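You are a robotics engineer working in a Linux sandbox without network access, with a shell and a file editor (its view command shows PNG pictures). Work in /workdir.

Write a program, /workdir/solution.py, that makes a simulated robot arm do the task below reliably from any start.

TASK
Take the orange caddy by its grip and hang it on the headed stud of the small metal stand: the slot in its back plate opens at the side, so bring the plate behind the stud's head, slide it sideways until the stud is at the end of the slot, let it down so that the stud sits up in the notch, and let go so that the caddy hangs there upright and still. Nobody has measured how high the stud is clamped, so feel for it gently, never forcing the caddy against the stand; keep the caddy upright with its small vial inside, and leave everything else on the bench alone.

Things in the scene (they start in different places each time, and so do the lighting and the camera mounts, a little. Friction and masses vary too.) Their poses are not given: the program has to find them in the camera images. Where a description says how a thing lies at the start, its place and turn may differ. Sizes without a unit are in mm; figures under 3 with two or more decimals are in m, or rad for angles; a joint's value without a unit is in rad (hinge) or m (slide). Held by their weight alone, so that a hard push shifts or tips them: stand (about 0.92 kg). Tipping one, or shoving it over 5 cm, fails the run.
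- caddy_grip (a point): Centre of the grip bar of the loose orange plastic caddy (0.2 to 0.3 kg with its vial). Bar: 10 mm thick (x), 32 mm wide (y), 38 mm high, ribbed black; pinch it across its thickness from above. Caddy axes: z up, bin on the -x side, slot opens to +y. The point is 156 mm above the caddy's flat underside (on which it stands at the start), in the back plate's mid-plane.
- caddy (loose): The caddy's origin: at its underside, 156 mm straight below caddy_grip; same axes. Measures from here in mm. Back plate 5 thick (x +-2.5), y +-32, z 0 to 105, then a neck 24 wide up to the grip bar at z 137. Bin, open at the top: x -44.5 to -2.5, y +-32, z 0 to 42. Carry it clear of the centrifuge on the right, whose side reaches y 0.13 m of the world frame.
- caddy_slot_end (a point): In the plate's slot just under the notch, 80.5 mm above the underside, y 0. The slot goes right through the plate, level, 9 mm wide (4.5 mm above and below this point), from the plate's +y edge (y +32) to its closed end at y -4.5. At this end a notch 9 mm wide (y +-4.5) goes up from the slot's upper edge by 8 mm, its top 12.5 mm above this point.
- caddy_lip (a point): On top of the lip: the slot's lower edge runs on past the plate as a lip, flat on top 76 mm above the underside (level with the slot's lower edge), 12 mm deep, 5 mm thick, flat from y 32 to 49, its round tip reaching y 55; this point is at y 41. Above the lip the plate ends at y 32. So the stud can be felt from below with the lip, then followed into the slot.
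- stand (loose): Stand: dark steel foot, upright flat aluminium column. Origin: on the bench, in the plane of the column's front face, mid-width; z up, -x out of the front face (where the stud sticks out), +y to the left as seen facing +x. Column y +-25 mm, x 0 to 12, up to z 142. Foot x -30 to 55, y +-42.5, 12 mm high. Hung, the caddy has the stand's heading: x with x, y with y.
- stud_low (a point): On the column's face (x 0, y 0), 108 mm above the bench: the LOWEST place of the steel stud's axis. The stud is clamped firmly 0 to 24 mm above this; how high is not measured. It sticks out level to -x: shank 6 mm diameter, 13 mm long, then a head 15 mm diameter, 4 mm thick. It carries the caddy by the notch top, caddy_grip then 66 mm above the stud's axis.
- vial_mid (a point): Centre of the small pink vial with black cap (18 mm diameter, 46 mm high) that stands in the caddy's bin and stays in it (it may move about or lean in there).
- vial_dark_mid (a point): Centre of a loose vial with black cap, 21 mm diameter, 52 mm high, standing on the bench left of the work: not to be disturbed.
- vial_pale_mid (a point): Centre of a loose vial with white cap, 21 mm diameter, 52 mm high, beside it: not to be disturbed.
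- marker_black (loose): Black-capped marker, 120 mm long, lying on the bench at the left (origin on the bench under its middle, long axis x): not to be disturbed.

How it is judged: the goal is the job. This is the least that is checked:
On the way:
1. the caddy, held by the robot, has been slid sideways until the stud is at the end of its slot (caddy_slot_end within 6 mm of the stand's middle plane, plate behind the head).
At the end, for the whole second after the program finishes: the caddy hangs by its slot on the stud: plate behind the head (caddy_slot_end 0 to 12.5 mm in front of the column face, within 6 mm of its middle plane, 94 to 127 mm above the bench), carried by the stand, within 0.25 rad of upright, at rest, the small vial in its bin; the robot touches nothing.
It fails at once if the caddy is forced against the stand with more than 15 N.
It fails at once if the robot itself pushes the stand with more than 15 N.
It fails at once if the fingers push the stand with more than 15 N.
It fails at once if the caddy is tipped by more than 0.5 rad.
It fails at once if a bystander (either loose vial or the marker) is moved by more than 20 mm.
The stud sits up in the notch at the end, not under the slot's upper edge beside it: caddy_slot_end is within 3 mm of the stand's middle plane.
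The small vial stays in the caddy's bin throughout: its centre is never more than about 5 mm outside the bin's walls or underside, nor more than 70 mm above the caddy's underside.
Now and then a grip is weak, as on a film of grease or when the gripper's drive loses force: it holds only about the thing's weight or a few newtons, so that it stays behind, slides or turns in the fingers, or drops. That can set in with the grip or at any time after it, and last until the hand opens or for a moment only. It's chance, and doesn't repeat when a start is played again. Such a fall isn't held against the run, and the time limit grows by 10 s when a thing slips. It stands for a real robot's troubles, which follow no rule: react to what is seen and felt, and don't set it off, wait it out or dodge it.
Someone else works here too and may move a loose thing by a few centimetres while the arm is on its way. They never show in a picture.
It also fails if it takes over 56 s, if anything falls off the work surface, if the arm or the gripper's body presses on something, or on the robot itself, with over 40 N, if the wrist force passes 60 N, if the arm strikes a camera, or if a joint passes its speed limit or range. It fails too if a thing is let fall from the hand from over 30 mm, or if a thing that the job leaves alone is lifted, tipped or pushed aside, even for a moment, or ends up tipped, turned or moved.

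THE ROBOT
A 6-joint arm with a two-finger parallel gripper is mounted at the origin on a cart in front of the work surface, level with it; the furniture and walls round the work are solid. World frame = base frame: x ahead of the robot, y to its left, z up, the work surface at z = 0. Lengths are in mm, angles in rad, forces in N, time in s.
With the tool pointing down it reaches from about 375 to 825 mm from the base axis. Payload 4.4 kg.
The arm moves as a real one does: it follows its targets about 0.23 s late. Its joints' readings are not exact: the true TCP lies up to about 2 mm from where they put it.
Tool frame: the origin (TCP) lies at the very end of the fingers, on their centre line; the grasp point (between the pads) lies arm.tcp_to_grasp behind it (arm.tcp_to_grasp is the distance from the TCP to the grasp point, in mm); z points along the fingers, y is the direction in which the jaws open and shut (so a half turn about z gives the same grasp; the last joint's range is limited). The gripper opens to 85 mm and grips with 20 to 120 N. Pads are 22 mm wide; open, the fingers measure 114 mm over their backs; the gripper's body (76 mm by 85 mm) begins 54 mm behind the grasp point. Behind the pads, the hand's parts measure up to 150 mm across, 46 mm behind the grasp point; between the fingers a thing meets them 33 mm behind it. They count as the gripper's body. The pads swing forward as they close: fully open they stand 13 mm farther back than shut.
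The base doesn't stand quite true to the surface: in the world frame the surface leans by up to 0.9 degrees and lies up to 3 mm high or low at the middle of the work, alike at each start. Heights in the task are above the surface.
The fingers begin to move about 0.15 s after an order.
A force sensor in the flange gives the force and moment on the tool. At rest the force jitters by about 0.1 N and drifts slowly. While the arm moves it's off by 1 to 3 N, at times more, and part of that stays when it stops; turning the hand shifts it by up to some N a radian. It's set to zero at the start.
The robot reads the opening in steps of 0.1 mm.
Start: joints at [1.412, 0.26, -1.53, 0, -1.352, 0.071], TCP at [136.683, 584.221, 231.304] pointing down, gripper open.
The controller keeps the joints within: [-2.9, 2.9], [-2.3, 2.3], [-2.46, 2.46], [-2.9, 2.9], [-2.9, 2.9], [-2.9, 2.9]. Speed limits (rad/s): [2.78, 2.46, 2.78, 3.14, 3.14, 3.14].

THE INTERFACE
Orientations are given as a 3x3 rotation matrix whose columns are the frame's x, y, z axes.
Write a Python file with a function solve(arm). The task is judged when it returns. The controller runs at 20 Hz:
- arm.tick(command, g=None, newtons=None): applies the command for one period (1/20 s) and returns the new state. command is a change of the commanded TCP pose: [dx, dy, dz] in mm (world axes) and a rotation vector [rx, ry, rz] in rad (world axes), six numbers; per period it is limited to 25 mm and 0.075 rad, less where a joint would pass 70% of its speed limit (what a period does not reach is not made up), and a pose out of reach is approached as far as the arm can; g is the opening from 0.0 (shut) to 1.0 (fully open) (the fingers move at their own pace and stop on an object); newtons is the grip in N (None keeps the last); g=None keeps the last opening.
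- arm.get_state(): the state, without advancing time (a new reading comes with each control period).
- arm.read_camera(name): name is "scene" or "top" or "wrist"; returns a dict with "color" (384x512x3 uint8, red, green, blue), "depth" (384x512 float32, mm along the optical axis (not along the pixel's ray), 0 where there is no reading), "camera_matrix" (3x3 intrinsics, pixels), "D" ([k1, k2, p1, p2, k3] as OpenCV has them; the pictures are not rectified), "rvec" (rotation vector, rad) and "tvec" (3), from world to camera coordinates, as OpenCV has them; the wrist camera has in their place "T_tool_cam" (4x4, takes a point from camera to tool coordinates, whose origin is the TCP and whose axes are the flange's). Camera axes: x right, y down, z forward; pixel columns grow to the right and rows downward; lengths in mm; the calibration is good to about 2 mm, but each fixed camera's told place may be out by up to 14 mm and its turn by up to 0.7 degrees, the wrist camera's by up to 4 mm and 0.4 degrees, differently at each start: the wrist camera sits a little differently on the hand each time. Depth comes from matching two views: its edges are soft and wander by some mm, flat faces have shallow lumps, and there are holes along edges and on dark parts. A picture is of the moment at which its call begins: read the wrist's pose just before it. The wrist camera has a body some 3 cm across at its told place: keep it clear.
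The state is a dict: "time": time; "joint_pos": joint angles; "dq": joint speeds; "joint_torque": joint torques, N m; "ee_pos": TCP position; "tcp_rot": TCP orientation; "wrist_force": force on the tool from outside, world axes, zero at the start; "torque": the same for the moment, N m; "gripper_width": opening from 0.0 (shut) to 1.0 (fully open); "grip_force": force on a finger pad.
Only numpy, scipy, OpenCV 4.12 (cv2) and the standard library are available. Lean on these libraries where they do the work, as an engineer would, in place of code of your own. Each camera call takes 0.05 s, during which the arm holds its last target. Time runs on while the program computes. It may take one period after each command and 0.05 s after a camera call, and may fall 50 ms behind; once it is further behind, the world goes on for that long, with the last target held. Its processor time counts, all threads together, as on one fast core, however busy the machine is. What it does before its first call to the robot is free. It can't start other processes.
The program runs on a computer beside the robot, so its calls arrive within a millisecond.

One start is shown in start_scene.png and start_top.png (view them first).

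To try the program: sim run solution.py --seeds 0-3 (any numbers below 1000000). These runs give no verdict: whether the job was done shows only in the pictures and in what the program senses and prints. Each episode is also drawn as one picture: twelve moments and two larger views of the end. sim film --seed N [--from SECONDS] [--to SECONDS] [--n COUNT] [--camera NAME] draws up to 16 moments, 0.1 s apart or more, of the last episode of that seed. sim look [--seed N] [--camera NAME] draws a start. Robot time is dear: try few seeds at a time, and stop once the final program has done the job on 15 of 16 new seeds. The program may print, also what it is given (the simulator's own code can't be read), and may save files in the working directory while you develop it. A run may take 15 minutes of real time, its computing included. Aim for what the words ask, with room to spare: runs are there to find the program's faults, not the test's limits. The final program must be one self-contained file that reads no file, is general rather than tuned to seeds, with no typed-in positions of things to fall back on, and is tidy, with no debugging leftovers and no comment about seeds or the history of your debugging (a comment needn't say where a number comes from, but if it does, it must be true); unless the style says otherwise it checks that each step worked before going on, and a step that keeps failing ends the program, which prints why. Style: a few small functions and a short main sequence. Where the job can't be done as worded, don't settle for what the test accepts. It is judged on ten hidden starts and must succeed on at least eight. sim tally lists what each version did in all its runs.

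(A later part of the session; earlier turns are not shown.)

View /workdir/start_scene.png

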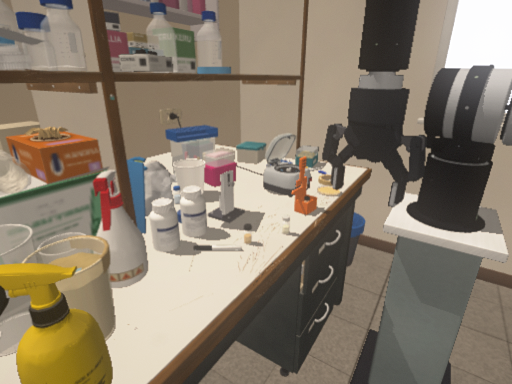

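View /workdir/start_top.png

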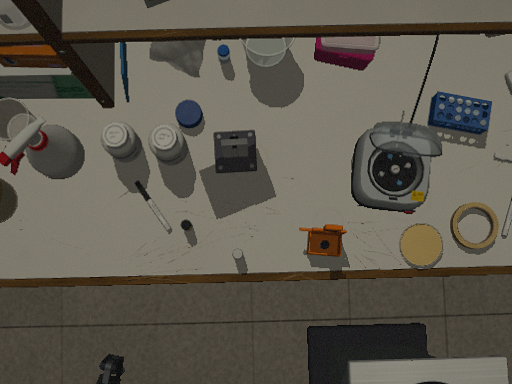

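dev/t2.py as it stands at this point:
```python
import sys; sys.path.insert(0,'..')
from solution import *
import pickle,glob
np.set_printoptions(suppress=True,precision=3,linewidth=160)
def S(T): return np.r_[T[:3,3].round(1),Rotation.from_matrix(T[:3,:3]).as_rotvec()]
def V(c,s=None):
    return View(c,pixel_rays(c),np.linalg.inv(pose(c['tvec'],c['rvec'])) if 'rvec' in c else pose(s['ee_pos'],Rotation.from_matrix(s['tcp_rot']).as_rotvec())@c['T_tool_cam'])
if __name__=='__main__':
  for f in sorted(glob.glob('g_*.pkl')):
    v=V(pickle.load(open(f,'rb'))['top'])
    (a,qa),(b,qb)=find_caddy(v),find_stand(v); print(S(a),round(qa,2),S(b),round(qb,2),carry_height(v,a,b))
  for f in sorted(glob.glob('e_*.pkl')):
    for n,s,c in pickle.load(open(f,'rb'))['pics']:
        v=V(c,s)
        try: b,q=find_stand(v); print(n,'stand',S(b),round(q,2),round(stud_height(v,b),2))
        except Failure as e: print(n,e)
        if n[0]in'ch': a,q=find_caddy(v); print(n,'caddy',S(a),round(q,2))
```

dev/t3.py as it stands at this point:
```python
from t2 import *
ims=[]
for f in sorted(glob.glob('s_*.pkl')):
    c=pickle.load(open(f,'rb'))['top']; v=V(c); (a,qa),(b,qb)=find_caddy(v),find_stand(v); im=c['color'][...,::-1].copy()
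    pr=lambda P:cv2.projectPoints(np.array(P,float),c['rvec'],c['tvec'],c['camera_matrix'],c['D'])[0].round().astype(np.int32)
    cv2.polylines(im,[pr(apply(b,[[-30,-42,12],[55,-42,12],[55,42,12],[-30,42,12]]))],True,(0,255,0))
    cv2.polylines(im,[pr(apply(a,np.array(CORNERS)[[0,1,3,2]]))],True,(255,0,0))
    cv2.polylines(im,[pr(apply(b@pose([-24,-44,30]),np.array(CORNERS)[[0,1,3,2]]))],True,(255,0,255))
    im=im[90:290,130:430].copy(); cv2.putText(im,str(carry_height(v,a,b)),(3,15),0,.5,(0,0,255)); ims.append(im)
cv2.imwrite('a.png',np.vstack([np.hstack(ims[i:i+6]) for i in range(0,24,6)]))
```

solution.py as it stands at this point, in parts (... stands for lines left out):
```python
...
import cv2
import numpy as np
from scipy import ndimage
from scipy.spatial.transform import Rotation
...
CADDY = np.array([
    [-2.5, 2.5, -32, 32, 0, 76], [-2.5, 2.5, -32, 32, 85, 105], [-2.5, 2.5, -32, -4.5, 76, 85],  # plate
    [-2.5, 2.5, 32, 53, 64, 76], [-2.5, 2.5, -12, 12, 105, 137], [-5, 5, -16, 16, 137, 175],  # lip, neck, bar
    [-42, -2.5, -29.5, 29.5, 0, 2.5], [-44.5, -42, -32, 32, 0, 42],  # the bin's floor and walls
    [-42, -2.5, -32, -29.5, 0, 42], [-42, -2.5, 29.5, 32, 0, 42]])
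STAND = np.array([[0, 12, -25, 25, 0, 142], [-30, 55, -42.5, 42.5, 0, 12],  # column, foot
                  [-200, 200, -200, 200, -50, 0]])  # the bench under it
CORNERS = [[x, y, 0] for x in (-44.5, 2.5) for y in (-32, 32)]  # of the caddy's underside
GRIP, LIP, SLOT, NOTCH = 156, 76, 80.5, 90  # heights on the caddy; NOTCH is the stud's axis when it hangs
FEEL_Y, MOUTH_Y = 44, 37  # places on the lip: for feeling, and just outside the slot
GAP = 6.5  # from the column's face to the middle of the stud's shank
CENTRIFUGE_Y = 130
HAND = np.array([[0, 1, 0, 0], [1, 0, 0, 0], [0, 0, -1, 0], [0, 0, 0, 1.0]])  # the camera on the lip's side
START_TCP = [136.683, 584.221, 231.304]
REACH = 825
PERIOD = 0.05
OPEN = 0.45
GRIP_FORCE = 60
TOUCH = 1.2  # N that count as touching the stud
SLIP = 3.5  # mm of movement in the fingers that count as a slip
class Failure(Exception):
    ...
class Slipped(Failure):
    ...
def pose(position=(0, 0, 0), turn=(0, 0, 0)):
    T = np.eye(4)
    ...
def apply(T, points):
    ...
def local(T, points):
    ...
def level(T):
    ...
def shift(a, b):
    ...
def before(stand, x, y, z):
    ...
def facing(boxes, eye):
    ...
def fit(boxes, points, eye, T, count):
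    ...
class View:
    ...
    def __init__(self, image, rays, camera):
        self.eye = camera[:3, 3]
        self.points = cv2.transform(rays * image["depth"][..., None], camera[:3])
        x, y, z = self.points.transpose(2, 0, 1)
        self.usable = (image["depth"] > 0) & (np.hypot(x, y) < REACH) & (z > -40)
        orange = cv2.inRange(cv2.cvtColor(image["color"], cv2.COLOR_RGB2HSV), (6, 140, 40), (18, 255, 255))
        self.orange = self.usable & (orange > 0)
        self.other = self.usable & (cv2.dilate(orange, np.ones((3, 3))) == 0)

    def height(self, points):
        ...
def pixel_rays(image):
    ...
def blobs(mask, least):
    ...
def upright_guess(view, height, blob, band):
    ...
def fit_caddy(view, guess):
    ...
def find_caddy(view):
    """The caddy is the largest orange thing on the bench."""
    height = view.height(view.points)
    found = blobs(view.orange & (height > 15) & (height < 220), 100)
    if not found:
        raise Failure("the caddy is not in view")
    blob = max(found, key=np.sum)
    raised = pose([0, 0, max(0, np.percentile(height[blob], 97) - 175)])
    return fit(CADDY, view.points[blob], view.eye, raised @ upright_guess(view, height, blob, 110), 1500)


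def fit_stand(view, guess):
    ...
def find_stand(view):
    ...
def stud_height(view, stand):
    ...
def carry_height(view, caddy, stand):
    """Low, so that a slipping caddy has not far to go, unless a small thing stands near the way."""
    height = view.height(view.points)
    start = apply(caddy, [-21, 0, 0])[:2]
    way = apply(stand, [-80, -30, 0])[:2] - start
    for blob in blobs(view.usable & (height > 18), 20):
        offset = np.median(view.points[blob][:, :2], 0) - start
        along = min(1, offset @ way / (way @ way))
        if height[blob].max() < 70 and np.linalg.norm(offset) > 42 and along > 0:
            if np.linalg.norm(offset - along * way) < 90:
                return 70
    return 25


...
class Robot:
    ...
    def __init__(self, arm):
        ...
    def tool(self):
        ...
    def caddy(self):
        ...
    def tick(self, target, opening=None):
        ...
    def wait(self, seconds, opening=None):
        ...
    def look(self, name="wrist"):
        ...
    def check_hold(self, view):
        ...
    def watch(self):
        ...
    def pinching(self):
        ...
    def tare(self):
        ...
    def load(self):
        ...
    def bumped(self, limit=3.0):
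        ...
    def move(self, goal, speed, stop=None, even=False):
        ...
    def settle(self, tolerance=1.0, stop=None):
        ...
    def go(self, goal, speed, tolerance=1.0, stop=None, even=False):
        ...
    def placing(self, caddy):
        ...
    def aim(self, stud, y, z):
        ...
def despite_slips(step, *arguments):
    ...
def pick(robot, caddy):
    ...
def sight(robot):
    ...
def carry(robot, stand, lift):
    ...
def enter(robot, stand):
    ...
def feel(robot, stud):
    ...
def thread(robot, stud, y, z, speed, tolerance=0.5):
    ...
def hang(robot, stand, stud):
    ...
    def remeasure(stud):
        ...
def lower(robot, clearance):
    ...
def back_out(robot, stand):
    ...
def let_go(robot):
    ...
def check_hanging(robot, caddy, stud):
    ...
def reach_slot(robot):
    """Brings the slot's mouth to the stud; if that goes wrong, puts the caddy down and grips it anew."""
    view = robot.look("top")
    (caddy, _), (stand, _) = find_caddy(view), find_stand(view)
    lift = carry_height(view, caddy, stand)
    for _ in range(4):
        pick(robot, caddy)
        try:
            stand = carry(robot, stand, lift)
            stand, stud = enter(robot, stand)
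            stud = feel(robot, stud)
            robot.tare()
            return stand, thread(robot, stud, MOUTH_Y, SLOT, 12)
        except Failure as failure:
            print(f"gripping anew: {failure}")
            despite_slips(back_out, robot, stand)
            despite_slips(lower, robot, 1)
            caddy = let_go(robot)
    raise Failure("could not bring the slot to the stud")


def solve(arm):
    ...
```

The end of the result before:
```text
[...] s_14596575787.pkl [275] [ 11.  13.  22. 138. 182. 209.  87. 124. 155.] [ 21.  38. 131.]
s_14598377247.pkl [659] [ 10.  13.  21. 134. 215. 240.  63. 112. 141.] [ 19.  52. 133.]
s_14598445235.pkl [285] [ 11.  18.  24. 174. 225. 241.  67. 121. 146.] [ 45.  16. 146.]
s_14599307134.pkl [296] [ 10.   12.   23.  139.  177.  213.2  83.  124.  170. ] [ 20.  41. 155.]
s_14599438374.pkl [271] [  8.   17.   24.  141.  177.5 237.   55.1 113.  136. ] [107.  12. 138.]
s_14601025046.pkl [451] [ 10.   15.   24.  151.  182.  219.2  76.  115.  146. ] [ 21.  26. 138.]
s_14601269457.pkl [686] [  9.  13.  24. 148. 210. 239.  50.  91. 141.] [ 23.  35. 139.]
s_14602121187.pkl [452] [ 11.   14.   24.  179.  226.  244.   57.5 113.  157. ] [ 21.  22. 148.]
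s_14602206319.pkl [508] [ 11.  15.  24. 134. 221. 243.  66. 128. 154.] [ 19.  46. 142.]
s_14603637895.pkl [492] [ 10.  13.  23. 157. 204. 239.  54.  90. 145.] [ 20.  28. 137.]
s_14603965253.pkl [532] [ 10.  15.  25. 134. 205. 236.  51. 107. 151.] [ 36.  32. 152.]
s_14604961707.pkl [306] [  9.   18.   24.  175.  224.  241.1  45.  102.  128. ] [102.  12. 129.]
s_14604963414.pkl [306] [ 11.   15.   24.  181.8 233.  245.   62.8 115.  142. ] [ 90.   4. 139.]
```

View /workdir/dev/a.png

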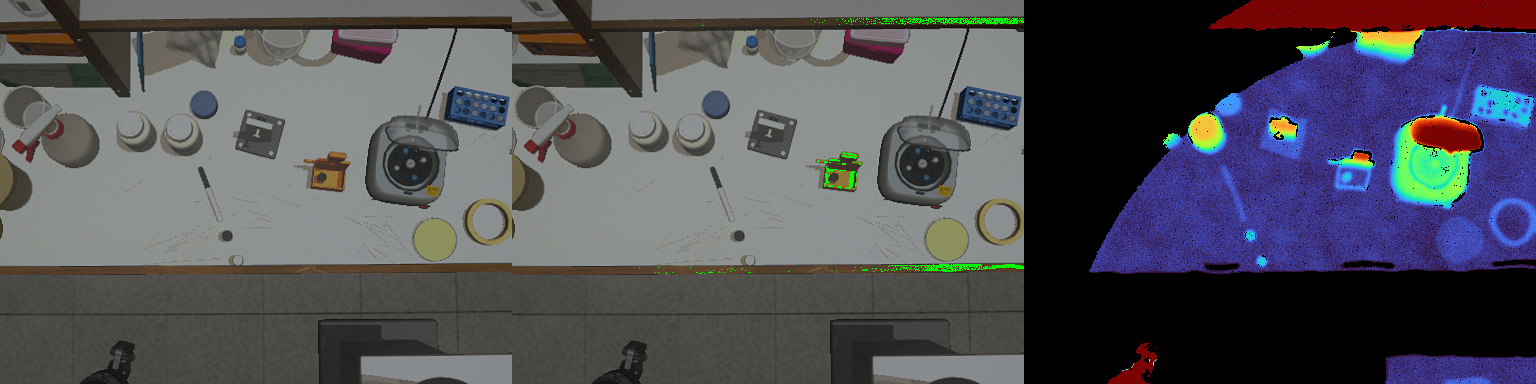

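```bash
cd /workdir/dev; cat > t5.py <<'E'
from t2 import *
ims=[]
items=[(pickle.load(open(f,'rb'))['top'],None) for f in sorted(glob.glob('s_*.pkl'))]
for f in sorted(glob.glob('r_*.pkl')):
    P=pickle.load(open(f,'rb'))['pics']; items+= [(P[i][2],P[i][1]) for i in (1,4,6)]
for c,s in items:
    v=V(c,s); bench=np.median(c['color'][v.usable&(v.points[...,2]<20)][::20],0)
    col=(c['color']/bench).astype(np.float32); hsv=cv2.cvtColor(col,cv2.COLOR_RGB2HSV); h=v.height(v.points)
    m=v.usable&(h>30)&(h<220)&(hsv[...,1]>.25)&(hsv[...,0]<60)&(v.points[...,0]<620)&(v.points[...,1]>150)&(hsv[...,2]>.2)
    print(bench,m.sum(),np.percentile(hsv[m],[5,25,50,75,95],axis=0).T.round(2).tolist() if 0 else np.percentile(hsv[m],[5,25,50,95],axis=0).T.ravel().round(2))
    o=c['color'][...,::-1].copy(); k=cv2.inRange(hsv,(8,.4,.2),(42,1,9))>0; o2=o.copy(); o2[k&v.usable]=(0,255,0)
    ims.append(np.hstack([o[110:290,230:380],o2[110:290,230:380]]) if s is None else cv2.resize(o2,(300,180)))
cv2.imwrite('a.png',np.vstack([np.hstack(ims[i:i+6]) for i in range(0,36,6)]))
E
python3 t5.py
```

View /workdir/dev/a.png

```text
[140. 134. 120.] 418 [17.65 21.73 24.7  28.34  0.43  0.74  0.81  0.96  0.34  0.45  0.55  1.12]
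[152. 142. 125.] 119 [16.2  21.27 24.21 28.02  0.32  0.54  0.69  0.82  0.53  0.75  1.01  1.15]
[143. 139. 125.] 263 [15.41 19.34 22.91 28.49  0.4   0.53  0.63  0.8   0.55  0.62  0.9   1.22]
[144. 142. 129.] 210 [17.88 22.55 27.32 38.51  0.37  0.77  0.82  0.93  0.38  0.42  0.61  1.06]
[148. 138. 122.] 315 [21.55 25.67 27.7  32.14  0.51  0.8   0.86  0.94  0.42  0.58  0.7   1.18]
[143. 149. 137.] 93 [12.4  20.23 27.2  35.24  0.33  0.58  0.82  0.96  0.33  0.64  0.96  1.05]
[141. 145. 144.] 421 [10.19 14.89 18.93 39.03  0.31  0.38  0.47  0.72  0.43  0.47  0.59  1.04]
[133. 126. 106.] 177 [15.25 21.47 25.42 30.49  0.33  0.55  0.67  0.78  0.56  0.79  1.01  1.05]
[137. 130. 113.] 392 [18.02 23.25 25.9  30.47  0.51  0.78  0.84  0.95  0.39  0.55  0.7   1.23]
[138. 131. 117.] 300 [15.19 21.49 25.68 32.02  0.35  0.56  0.65  0.83  0.39  0.49  0.71  1.08]
[140. 138. 126.] 345 [10.67 17.42 21.02 30.59  0.32  0.37  0.46  0.76  0.43  0.45  0.57  1.04]
[130. 124. 111.] 181 [18.23 22.06 24.1  28.23  0.31  0.51  0.67  0.87  0.58  0.79  1.05  1.22]
[132. 122. 105.] 417 [17.18 21.9  24.84 29.02  0.45  0.74  0.81  0.95  0.37  0.49  0.61  1.12]
[141. 145. 137.] 257 [16.54 22.43 30.73 42.29  0.36  0.78  0.85  0.94  0.38  0.53  0.78  1.05]
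[149. 142. 127.] 194 [15.85 19.59 22.   25.7   0.33  0.47  0.65  0.8   0.5   0.67  0.97  1.17]
[132. 134. 138.] 330 [13.38 20.   28.22 44.22  0.36  0.56  0.73  0.94  0.33  0.43  0.69  1.05]
[138. 134. 124.] 323 [15.76 20.56 26.37 36.04  0.39  0.56  0.63  0.78  0.49  0.57  0.72  1.07]
[138. 134. 119.] 484 [12.45 19.47 23.82 31.93  0.39  0.7   0.78  0.95  0.31  0.39  0.44  1.05]
[148. 144. 135.] 256 [18.27 23.2  27.01 33.73  0.49  0.76  0.84  0.96  0.33  0.43  0.73  1.07]
[142. 133. 116.] 272 [16.36 23.58 27.29 32.88  0.38  0.73  0.86  0.97  0.41  0.55  0.93  1.11]
[136. 131. 122.] 320 [16.22 22.28 25.94 30.41  0.38  0.59  0.73  0.94  0.32  0.43  0.52  1.1 ]
[148. 151. 132.] 401 [11.17 19.08 23.88 37.31  0.42  0.68  0.77  0.89  0.31  0.36  0.52  1.05]
[124. 127. 129.] 311 [14.61 23.69 30.12 42.75  0.44  0.76  0.84  0.95  0.33  0.47  0.72  1.05]
[137. 138. 138.] 162 [17.57 23.29 26.13 36.    0.49  0.81  0.88  0.96  0.37  0.52  0.74  1.07]
[212. 202. 185.] 3123 [18.46 20.76 21.56 24.11  0.37  0.68  0.7   0.75  0.54  0.6   0.64  1.14]
[188. 179. 164.] 8613 [19.05 20.71 21.5  23.56  0.57  0.7   0.72  0.78  0.52  0.56  0.61  1.2 ]
[176. 168. 153.] 8456 [18.42 20.51 21.27 23.68  0.54  0.7   0.72  0.79  0.52  0.56  0.61  1.22]
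[185. 173. 156.] 3165 [18.71 20.59 21.66 34.1   0.36  0.69  0.71  0.76  0.52  0.73  0.92  1.11]
[186. 174. 156.] 9447 [18.62 20.37 21.4  23.86  0.56  0.7   0.72  0.78  0.39  0.68  0.77  1.11]
[180. 169. 151.] 10582 [18.16 20.18 21.21 23.32  0.57  0.7   0.72  0.79  0.41  0.64  0.75  1.11]
[244. 230. 206.] 4461 [14.28 17.12 18.37 24.71  0.3   0.53  0.58  0.67  0.3   0.57  0.67  1.03]
[225. 208. 180.] 7997 [15.81 17.84 19.02 21.48  0.42  0.56  0.61  0.72  0.47  0.53  0.59  0.99]
[206. 187. 161.] 10457 [16.79 18.98 20.08 22.29  0.5   0.62  0.65  0.73  0.47  0.51  0.61  1.08]
[238. 230. 214.] 3158 [17.82 19.43 20.1  21.77  0.44  0.7   0.72  0.76  0.52  0.55  0.58  0.62]
[236. 229. 212.] 8521 [17.66 19.24 19.93 21.96  0.45  0.7   0.72  0.76  0.49  0.54  0.56  0.64]
[237. 230. 213.] 10871 [17.66 19.28 19.97 24.81  0.47  0.7   0.72  0.76  0.5   0.54  0.58  1.  ]
```

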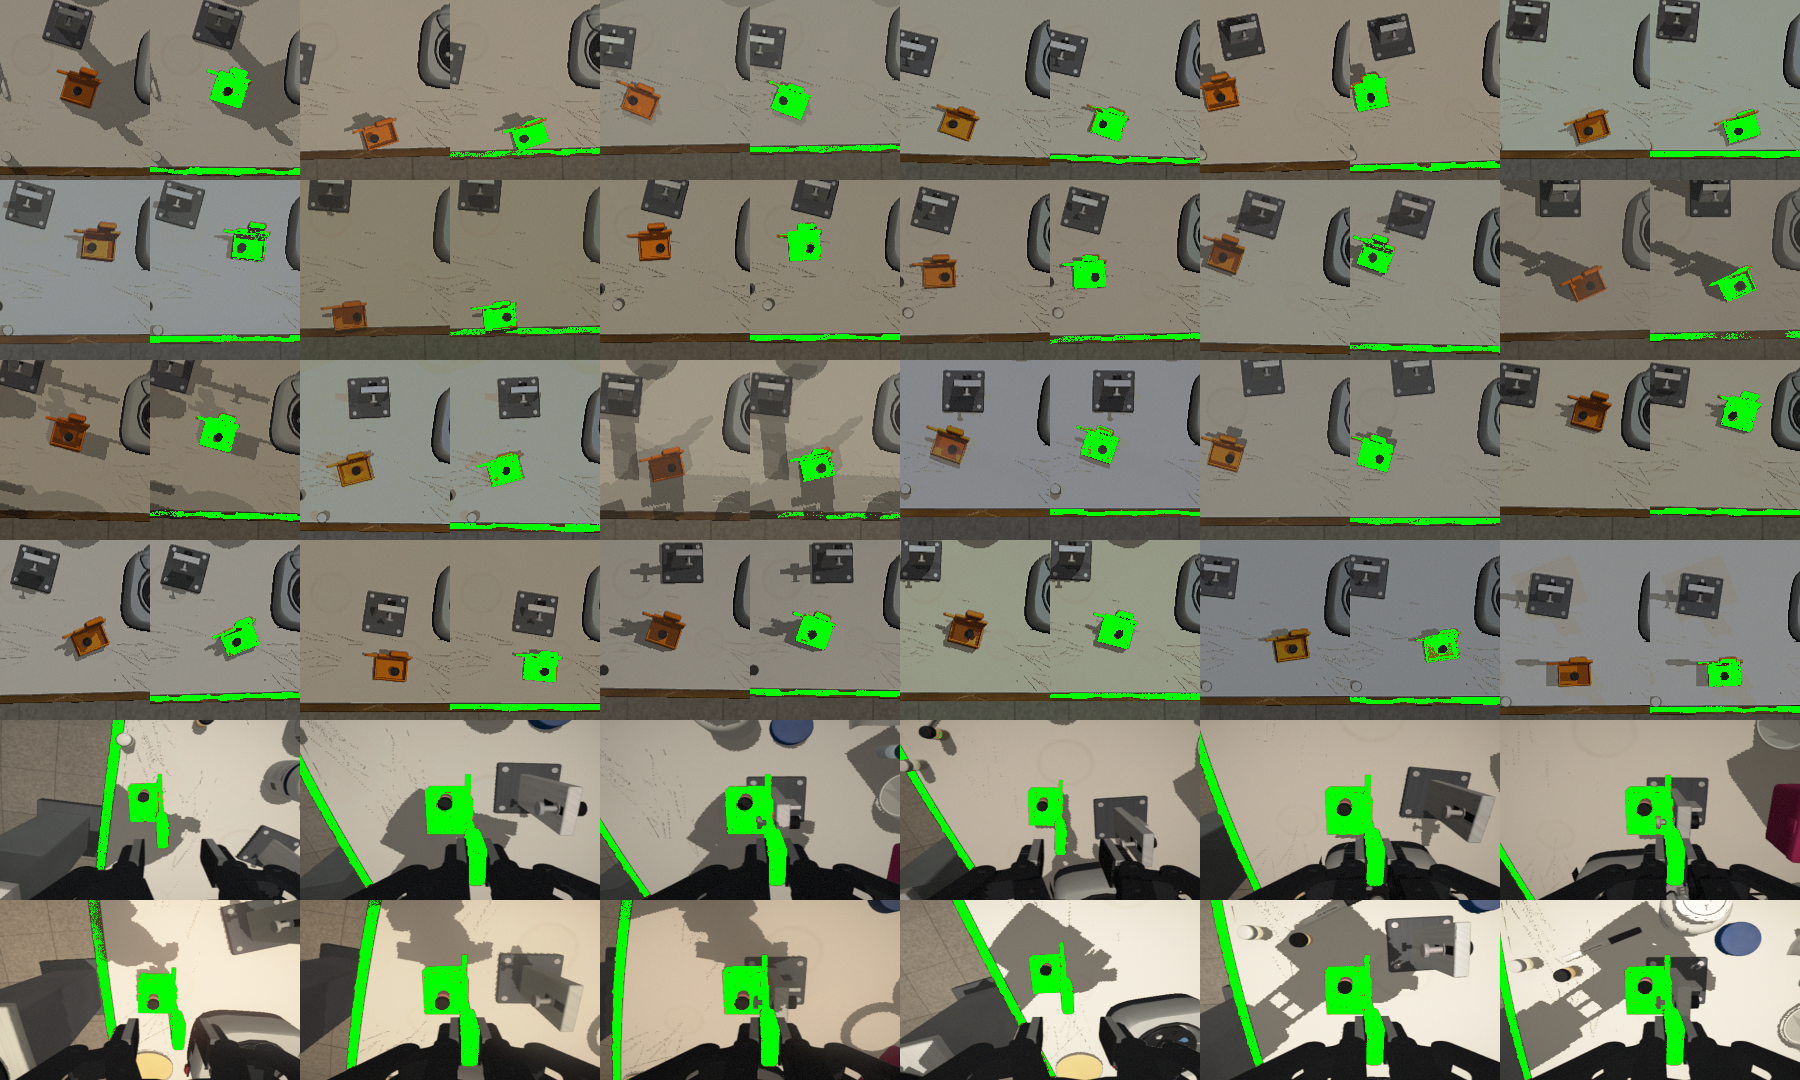

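```bash
cd /workdir; python3 - <<'E'
t=open('solution.py').read()
def rep(a,b):
    global t
    assert t.count(a)==1,a
    t=t.replace(a,b)
rep('''        orange = cv2.inRange(cv2.cvtColor(image["color"], cv2.COLOR_RGB2HSV), (6, 140, 40), (18, 255, 255))
        self.orange = self.usable & (orange > 0)
''','''        white = np.median(image["color"][::4, ::4][(self.usable & (z < 20))[::4, ::4]], 0)  # the bench
        hsv = cv2.cvtColor(image["color"] / white.astype(np.float32), cv2.COLOR_RGB2HSV)
        orange = cv2.inRange(hsv, (5, 0.32, 0.2), (52, 1, 9))
        self.orange = self.usable & (orange > 0) & (z > 12)  # the bench's wooden edge has a like colour
''')
rep('''blobs(view.orange & (height > 15) & (height < 220), 100)''','''blobs(view.orange & (height > 15) & (height < 220), 50)''')
rep('''    blob = max(found, key=np.sum)''','''    blob = max(found, key=lambda mask: np.sum(height[mask] > 30))''')
rep('"""The caddy is the largest orange thing on the bench."""','"""The caddy is the largest orange thing that stands up from the bench."""')
rep('''    (caddy, _), (stand, _) = find_caddy(view), find_stand(view)
''','''    (caddy, _), (stand, _) = find_caddy(view), find_stand(view)
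    caddy[2, 3] = 0  # the bench's height is better known than this camera's
''')
open('solution.py','w').write(t)
E
cd dev; python3 t2.py | grep -v "not in"; cat >> t3.py <<'E'
E
sed -i 's/^    im=im\[90/    h=v.height(v.points); print(S(a),round(qa,2),S(b),round(qb,2),sorted([int((h[m]>30).sum()) for m in blobs(v.orange\&(h>15)\&(h<220),50)]))\n&/' t3.py; python3 t3.py
```

View /workdir/dev/a.png

```text
[411.6   205.     -9.      0.051   0.027  -0.02 ] 0.57 [526.8   316.     -6.7     0.038   0.003   0.152] 0.48 25
[424.2   217.7     3.1    -0.039   0.001  -0.298] 0.53 [581.6   363.2     5.     -0.005   0.004  -0.056] 0.45 25
[537.7   284.9     5.3    -0.012  -0.002  -0.313] 0.62 [609.7   225.5     8.4     0.01   -0.009  -0.194] 0.48 25
[413.4   438.4     2.4     0.002  -0.008   0.164] 0.54 [603.    362.1     4.7     0.005  -0.005  -0.296] 0.47 25
st1 stand [534.5   290.6     1.7     0.007  -0.009   0.22 ] 0.92 115.77
st2 stand [534.4   290.6     1.6     0.008  -0.009   0.215] 0.91 115.46
c1 caddy [420.2   181.8    -0.4     0.011  -0.006  -0.073] 0.89
c2 stand [533.7   291.7     1.5     0.01   -0.01    0.219] 0.92 115.86
c2 caddy [419.8   181.7    -0.6     0.012  -0.004  -0.074] 0.88
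c3 caddy [419.9   182.2    -0.5     0.013  -0.003  -0.071] 0.89
c4 caddy [408.9   183.     -0.3     0.013   0.001  -0.025] 0.87
c5 stand [533.7   292.      1.5     0.012  -0.009   0.222] 0.92 115.76
c5 caddy [407.4   184.7    23.      0.02    0.012  -0.036] 0.87
h1 stand [534.4   291.1     1.6     0.008  -0.01    0.225] 0.93 115.7
h1 caddy [477.2   236.5    23.9     0.02    0.013   0.221] 0.9
h2 stand [534.4   290.7     1.6     0.007  -0.008   0.22 ] 0.91 115.75
h2 caddy [501.3   242.     23.8     0.02    0.015   0.223] 0.89
st1 stand [596.7   357.5     2.5     0.012  -0.003  -0.286] 0.91 128.4
st2 stand [596.8   357.6     2.6     0.014  -0.001  -0.297] 0.88 128.28
c1 caddy [406.    432.9     2.4     0.016  -0.003   0.191] 0.89
c2 caddy [406.3   432.6     2.5     0.011  -0.005   0.177] 0.86
c3 caddy [406.4   432.9     2.5     0.013  -0.003   0.179] 0.9
c4 caddy [410.    433.6     2.5     0.011   0.014   0.159] 0.93
c5 caddy [409.5   433.4    31.5     0.011   0.018   0.16 ] 0.91
h1 stand [597.    357.4     2.6     0.012  -0.003  -0.291] 0.9 128.65
h1 caddy [523.7   327.1    31.4     0.016   0.016  -0.281] 0.92
h2 stand [597.    357.1     2.8     0.01   -0.002  -0.291] 0.89 128.39
h2 caddy [547.6   319.6    31.3     0.016   0.018  -0.286] 0.92
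[486.5   249.1    -3.      0.029   0.004  -0.257] 0.65 [596.2   282.1    -2.3     0.011   0.002  -0.35 ] 0.44 [0, 119, 413]
[457.5    61.5     0.7     0.176   0.174  -0.177] 0.37 [507.7   413.4    -1.1     0.035   0.007  -0.212] 0.47 [111, 115]
[450.4   340.8     2.2     0.003   0.007  -0.388] 0.61 [536.4   403.4     7.6     0.004  -0.005  -0.14 ] 0.45 [0, 124, 256]
[412.9   288.8    -9.6     0.054   0.005  -0.304] 0.62 [532.8   389.2    -8.2     0.011  -0.024  -0.22 ] 0.45 [117, 195]
[484.5   388.3    -1.3     0.057   0.004   0.231] 0.64 [577.6   338.6     0.2     0.015   0.004   0.192] 0.5 [0, 126, 311]
[486.     22.7     6.      0.002  -0.224  -0.46 ] 0.26 [582.3   349.4     1.5     0.005  -0.007  -0.025] 0.44 [0, 88, 120]
[526.4   222.     -0.7     0.036   0.004  -0.143] 0.64 [584.    366.9     3.4     0.003   0.002  -0.246] 0.49 [0, 116, 388]
[356.3   328.3    -2.5    -0.004   0.058   0.121] 0.44 [584.    361.2     0.      0.011   0.005  -0.103] 0.46 [0, 0, 170]
[536.6   322.9   -14.9     0.04   -0.011  -0.005] 0.76 [616.9   301.6   -13.9     0.039  -0.006  -0.277] 0.45 [116, 357]
[485.6   342.2    -9.1    -0.021  -0.007  -0.001] 0.66 [590.9   352.4    -3.8     0.028  -0.019  -0.209] 0.44 [289]
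[536.6   354.1     9.9    -0.013   0.007  -0.32 ] 0.54 [600.7   289.4    13.4     0.032  -0.021  -0.185] 0.44 [0, 114, 324]
[441.5   214.6    11.9     0.011   0.023   0.42 ] 0.49 [594.2   252.3    11.7    -0.018   0.016   0.08 ] 0.48 [0, 116, 169]
[504.    238.4    -4.1     0.033   0.002  -0.192] 0.63 [614.5   345.5     1.3     0.021   0.009  -0.412] 0.46 [0, 119, 410]
[452.8   302.     -0.5    -0.035  -0.006   0.233] 0.51 [575.7   266.6     6.6     0.01    0.003   0.143] 0.46 [0, 120, 247]
[433.1   256.8   -17.     -0.076   0.006   0.149] 0.71 [549.1   355.    -10.4    -0.001   0.004  -0.096] 0.45 [118, 181]
[463.6   335.2    -6.     -0.013   0.01   -0.327] 0.57 [548.5   310.8    -3.      0.017   0.001   0.026] 0.45 [125, 317]
[458.8   358.3    -8.7     0.003   0.017  -0.24 ] 0.59 [599.3   280.8    -7.6     0.008  -0.003   0.06 ] 0.48 [119, 316]
[549.1   199.6     0.1     0.019   0.015  -0.192] 0.65 [581.8   357.5     0.3    -0.005  -0.008  -0.146] 0.45 [0, 110, 466]
[455.    229.7    -3.6    -0.008   0.02    0.341] 0.44 [575.2   335.4     2.3     0.027  -0.016  -0.237] 0.44 [0, 123, 250]
[420.2   229.5   -12.1     0.008   0.026  -0.098] 0.68 [498.    240.     -9.1     0.018  -0.001  -0.115] 0.47 [102, 246]
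[453.6   272.5   -10.1     0.042  -0.003  -0.32 ] 0.69 [574.2   239.3   -10.6     0.009  -0.012   0.01 ] 0.48 [118, 312]
[488.6   266.7     2.3     0.051   0.003  -0.211] 0.62 [611.6   362.9     5.9     0.02   -0.007  -0.086] 0.46 [0, 115, 392]
[446.8   243.6     1.5     0.027   0.027   0.185] 0.51 [566.8   391.3    10.2     0.017   0.005  -0.078] 0.41 [0, 122, 304]
[413.3   275.      5.7    -0.017   0.01    0.028] 0.5 [545.3   323.5     6.9    -0.001   0.     -0.163] 0.42 [0, 122, 159]
```

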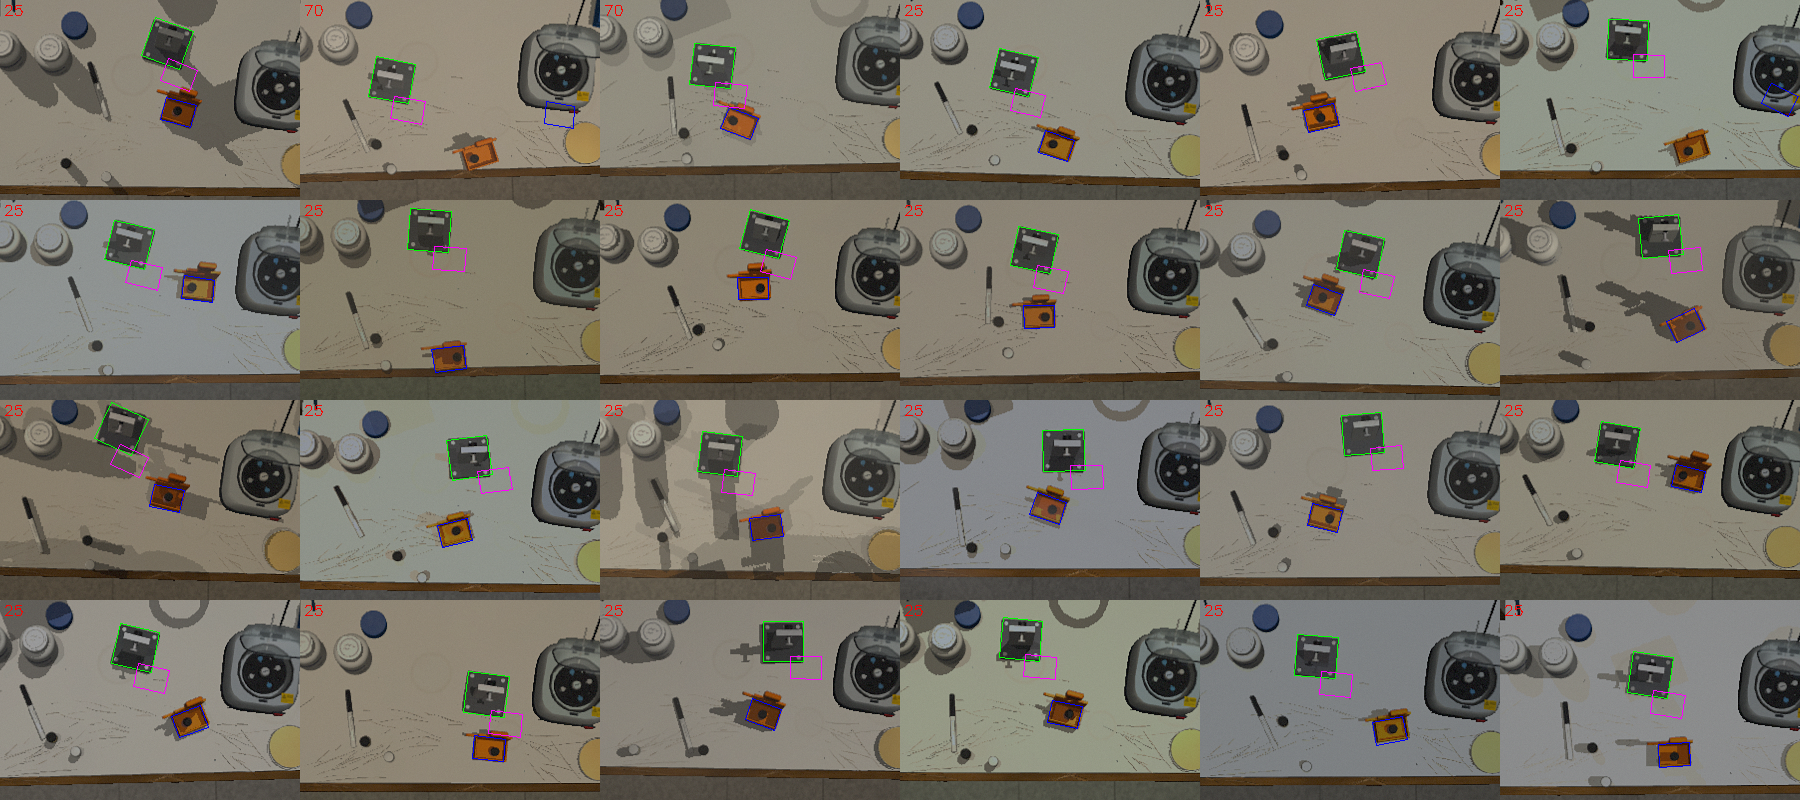

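```bash
cd /workdir; python3 - <<'E'
t=open('solution.py').read()
def rep(a,b):
    global t
    assert t.count(a)==1,a
    t=t.replace(a,b)
rep("np.sum(height[mask] > 30))","mask.sum() * height[mask].std())")
rep('is the largest orange thing that stands up from the bench."""','is the orange thing that is both large and spread in height."""')
rep("along * way) < 90","along * way) < 80")
open('solution.py','w').write(t)
E
cd dev; python3 t3.py | cut -c1-60; rm r_*
mk(){ cat ../solution.py harness.py > $1.py; cat >> $1.py <<E

_st={'done':False,'on':None}
def _fault(s,g):
    t=s.a.get_state()['time']
    if _st['done'] or '$2' not in s.marks or t<s.marks['$2']+$3: return g
    if _st['on'] is None: _st['on']=t; print('FAULT',t)
    if g is not None and g>0.2: _st['done']=True; return g
    if t>_st['on']+$4: _st['done']=True; return 0.0
    return $5/85
E
}
mk f1 carry 1.5 99 10.3; mk f2 feel 1.5 99 10.0; mk f3 hang 1.2 99 10.0; cd ..
sim run dev/f1.py --seeds 15; sim run dev/f2.py --seeds 10; sim run dev/f3.py --seeds 13
```

```text
[486.5   249.1    -3.      0.029   0.004  -0.257] 0.65 [596.
[379.1   240.6    -7.     -0.004   0.04    0.309] 0.56 [507.
[450.4   340.8     2.2     0.003   0.007  -0.388] 0.61 [536.
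[412.9   288.8    -9.6     0.054   0.005  -0.304] 0.62 [532.
[484.5   388.3    -1.3     0.057   0.004   0.231] 0.64 [577.
[389.7   227.4    -1.4     0.004   0.033   0.333] 0.62 [582.
[526.4   222.     -0.7     0.036   0.004  -0.143] 0.64 [584.
[356.3   328.3    -2.5    -0.004   0.058   0.121] 0.44 [584.
[536.6   322.9   -14.9     0.04   -0.011  -0.005] 0.76 [616.
[485.6   342.2    -9.1    -0.021  -0.007  -0.001] 0.66 [590.
[536.6   354.1     9.9    -0.013   0.007  -0.32 ] 0.54 [600.
[441.5   214.6    11.9     0.011   0.023   0.42 ] 0.49 [594.
[504.    238.4    -4.1     0.033   0.002  -0.192] 0.63 [614.
[452.8   302.     -0.5    -0.035  -0.006   0.233] 0.51 [575.
[433.1   256.8   -17.     -0.076   0.006   0.149] 0.71 [549.
[463.6   335.2    -6.     -0.013   0.01   -0.327] 0.57 [548.
[458.8   358.3    -8.7     0.003   0.017  -0.24 ] 0.59 [599.
[549.1   199.6     0.1     0.019   0.015  -0.192] 0.65 [581.
[455.    229.7    -3.6    -0.008   0.02    0.341] 0.44 [575.
[420.2   229.5   -12.1     0.008   0.026  -0.098] 0.68 [498.
[453.6   272.5   -10.1     0.042  -0.003  -0.32 ] 0.69 [574.
[488.6   266.7     2.3     0.051   0.003  -0.211] 0.62 [611.
[446.8   243.6     1.5     0.027   0.027   0.185] 0.51 [566.
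[413.3   275.      5.7    -0.017   0.01    0.028] 0.5 [545.3
seed 15: ran (37.9 s)
  peaks (forces smoothed over 0.04 s; joint_speed as a share of its limit): {'wrist_N': 6.42, 'joint_speed': 0.17}
  printed:
    /workdir/dev/r_14672484803.pkl
    pick   0.1-6.2 Fz -2.5..1.9 Fxy 3.2 grip 0 caddy [520. 217.]
    FAULT 7.65
    carry  6.2-7.9 Fz -0.8..3.7 Fxy 1.8 grip 0 lift 25
    gripping anew: the caddy moved 5 mm in the fingers
    lower  7.9-8.2 Fz -0.5..3.6 Fxy 1.7 grip 0 
    lower: the caddy moved 23 mm in the fingers
    lower  8.2-8.2 Fz -1.0..0.3 Fxy 1.4 grip 0 
    let_go 8.2-10.1 Fz -2.4..0.5 Fxy 1.1 grip 0 
    pick   10.1-13.3 Fz -2.7..0.9 Fxy 4.0 grip 0 caddy [472. 227.]
    carry  13.3-15.9 Fz -1.7..0.9 Fxy 1.3 grip 60 lift 25
    enter  15.9-19.3 Fz -0.5..1.0 Fxy 1.1 grip 60 stand [583. 359.] yaw -0.28 stud 121.0
    feel   19.3-24.2 Fz -3.7..0.4 Fxy 1.3 grip 59 felt-seen 0.39
    hang   25.4-32.8 Fz -0.4..3.6 Fxy 1.4 grip 60 stud in caddy [ 6.3   0.37 90.59]
    let_go 32.8-34.6 Fz -1.8..1.8 Fxy 1.6 grip 0 
    check_ 34.6-36.6 Fz -0.8..0.5 Fxy 0.8 grip 0 END slot_end in stand [ -6.6   -0.16 111.74] rot [-0.01 -0.05  0.  ] stud in caddy [ 6.9   0.47 90.18]
    the caddy hangs on the stud
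seed 15 drawn, picture: /workdir/pics/film_39_15.png
1 run
seed 10: ran (26.1 s)
  peaks (forces smoothed over 0.04 s; joint_speed as a share of its limit): {'wrist_N': 19.43, 'joint_speed': 0.24}
  printed:
    /workdir/dev/r_14724658697.pkl
    pick   0.1-6.1 Fz -2.9..1.2 Fxy 1.8 grip 0 caddy [376. 231.]
    carry  6.1-9.9 Fz -1.2..22.1 Fxy 3.3 grip 60 lift 70
    enter  9.9-13.7 Fz -0.9..1.4 Fxy 1.4 grip 60 stand [505. 404.] yaw -0.22 stud 121.5
    FAULT 15.2
    feel   13.7-15.6 Fz -1.1..0.7 Fxy 0.9 grip 2 
    gripping anew: the caddy moved 22 mm in the fingers
    lower  15.6-15.7 Fz -0.5..1.4 Fxy 0.7 grip 1 
    back_out: the caddy moved 7 mm in the fingers
    lower  15.7-15.8 Fz -0.7..1.2 Fxy 0.8 grip 1 
    back_out: the caddy moved 6 mm in the fingers
    lower  16.4-16.8 Fz -2.1..15.7 Fxy 1.2 grip 0 
    back_out: the caddy moved 5 mm in the fingers
    lower  16.8-16.9 Fz -1.8..13.6 Fxy 1.4 grip 0 
    back_out: the caddy moved 7 mm in the fingers
    lower  17.5-17.7 Fz -3.4..6.5 Fxy 0.8 grip 7 
    back_out: the caddy moved 18 mm in the fingers
    lower  18.3-18.4 Fz -0.2..0.3 Fxy 0.5 grip 0 
    back_out: the caddy moved 11 mm in the fingers
    lower  19.4-19.6 Fz -0.2..0.9 Fxy 0.8 grip 0 
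    back_out: the caddy moved 6 mm in the fingers
    lower  19.6-19.6 Fz -0.4..0.3 Fxy 0.7 grip 0 
    back_out: the caddy moved 10 mm in the fingers
    lower  20.6-20.9 Fz -1.2..0.0 Fxy 1.2 grip 0 
    back_out: the caddy moved 8 mm in the fingers
    lower  20.9-20.9 Fz -0.4..0.8 Fxy 0.5 grip 0 
    back_out: the caddy moved 11 mm in the fingers
    lower  21.9-22.1 Fz -0.3..0.8 Fxy 0.7 grip 0 
    back_out: the caddy moved 9 mm in the fingers
    lower  22.1-22.2 Fz -0.8..0.1 Fxy 0.5 grip 0 
    back_out: the caddy moved 10 mm in the fingers
    lower  23.1-23.4 Fz -1.0..0.2 Fxy 1.0 grip 0 
    back_out: the caddy moved 9 mm in the fingers
    lower  23.4-23.6 Fz -0.3..0.5 Fxy 0.6 grip 0 
    back_out: the caddy moved 11 mm in the fingers
    lower  24.5-24.8 Fz -0.8..0.3 Fxy 0.7 grip 0 
    back_out: the caddy moved 9 mm in the fingers
    stopped: the caddy keeps slipping
seed 10 drawn, picture: /workdir/pics/film_40_10.png
1 run
seed 13: ran (32.15 s)
  peaks (forces smoothed over 0.04 s; joint_speed as a share of its limit): {'wrist_N': 14.58, 'joint_speed': 0.15}; upsets: ['stand was moved 32 mm at 2.1 s']
  printed:
    /workdir/dev/r_14756130623.pkl
    pick   0.1-5.8 Fz -0.7..15.2 Fxy 1.7 grip 0 caddy [441. 330.]
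    carry  5.8-8.2 Fz -18.7..0.2 Fxy 5.2 grip 58 lift 25
    enter  8.2-12.1 Fz -1.1..0.6 Fxy 1.4 grip 58 stand [510. 366.] yaw -0.16 stud 109.8
    feel   12.1-17.1 Fz -1.4..0.6 Fxy 1.1 grip 58 felt-seen -0.18
    FAULT 19.75
    the caddy binds on the stud with [-1.3 -1.5  2.6] N
    hang   18.6-20.4 Fz -0.9..3.0 Fxy 1.7 grip 0 
    hang: the caddy moved 5 mm in the fingers
    the caddy binds on the stud with [ 0.5 -0.4  3.5] N
    hang   20.4-21.9 Fz -2.0..1.4 Fxy 3.2 grip 0 
    hang: the caddy moved 7 mm in the fingers
    hang   21.9-22.6 Fz -0.5..1.7 Fxy 0.8 grip 0 
    hang: the caddy moved 8 mm in the fingers
    the caddy binds on the stud with [-0.8 -2.9  9.8] N
    hang   22.6-22.9 Fz -0.5..10.6 Fxy 3.3 grip 4 
    hang: the caddy moved 4 mm in the fingers
    the caddy binds on the stud with [0.3 0.2 2.1] N
    the caddy binds on the stud with [-0.7 -1.4  5.5] N
    hang   22.9-24.2 Fz -11.5..1.9 Fxy 3.3 grip 0 
    hang: the caddy moved 9 mm in the fingers
    the caddy binds on the stud with [ 0.1 -1.3  5.1] N
    hang   24.2-26.1 Fz -6.1..3.2 Fxy 1.7 grip 1 
    hang: the caddy moved 6 mm in the fingers
    hang   26.1-26.8 Fz -0.6..2.2 Fxy 1.1 grip 0 
    hang: the caddy moved 6 mm in the fingers
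    the caddy binds on the stud with [-0.6 -1.   5.9] N
    hang   26.8-27.1 Fz -0.6..8.2 Fxy 0.9 grip 1 
    hang: the caddy moved 5 mm in the fingers
    the caddy binds on the stud with [ 0.5 -0.5  3.1] N
    hang   27.1-28.4 Fz -6.6..1.2 Fxy 1.7 grip 0 
    hang: the caddy moved 5 mm in the fingers
    hang   28.4-28.6 Fz -0.1..0.5 Fxy 1.1 grip 0 
    hang: the caddy moved 38 mm in the fingers
    hang   28.6-29.0 Fz -0.5..0.2 Fxy 0.8 grip 0 
    hang: the caddy moved 22 mm in the fingers
    hang   29.0-29.3 Fz -0.3..0.1 Fxy 1.1 grip 0 
    hang: the caddy moved 4 mm in the fingers
    hang   29.3-29.6 Fz -0.9..0.1 Fxy 0.8 grip 0 
    hang: the caddy moved 4 mm in the fingers
    hang   29.6-30.2 Fz -0.4..1.0 Fxy 0.6 grip 0 
    hang: the caddy moved 7 mm in the fingers
    hang   30.2-30.9 Fz -0.6..0.5 Fxy 0.7 grip 0 
    hang: the caddy moved 7 mm in the fingers
    stopped: the caddy keeps slipping
seed 13 drawn, picture: /workdir/pics/film_41_13.png
1 run
```

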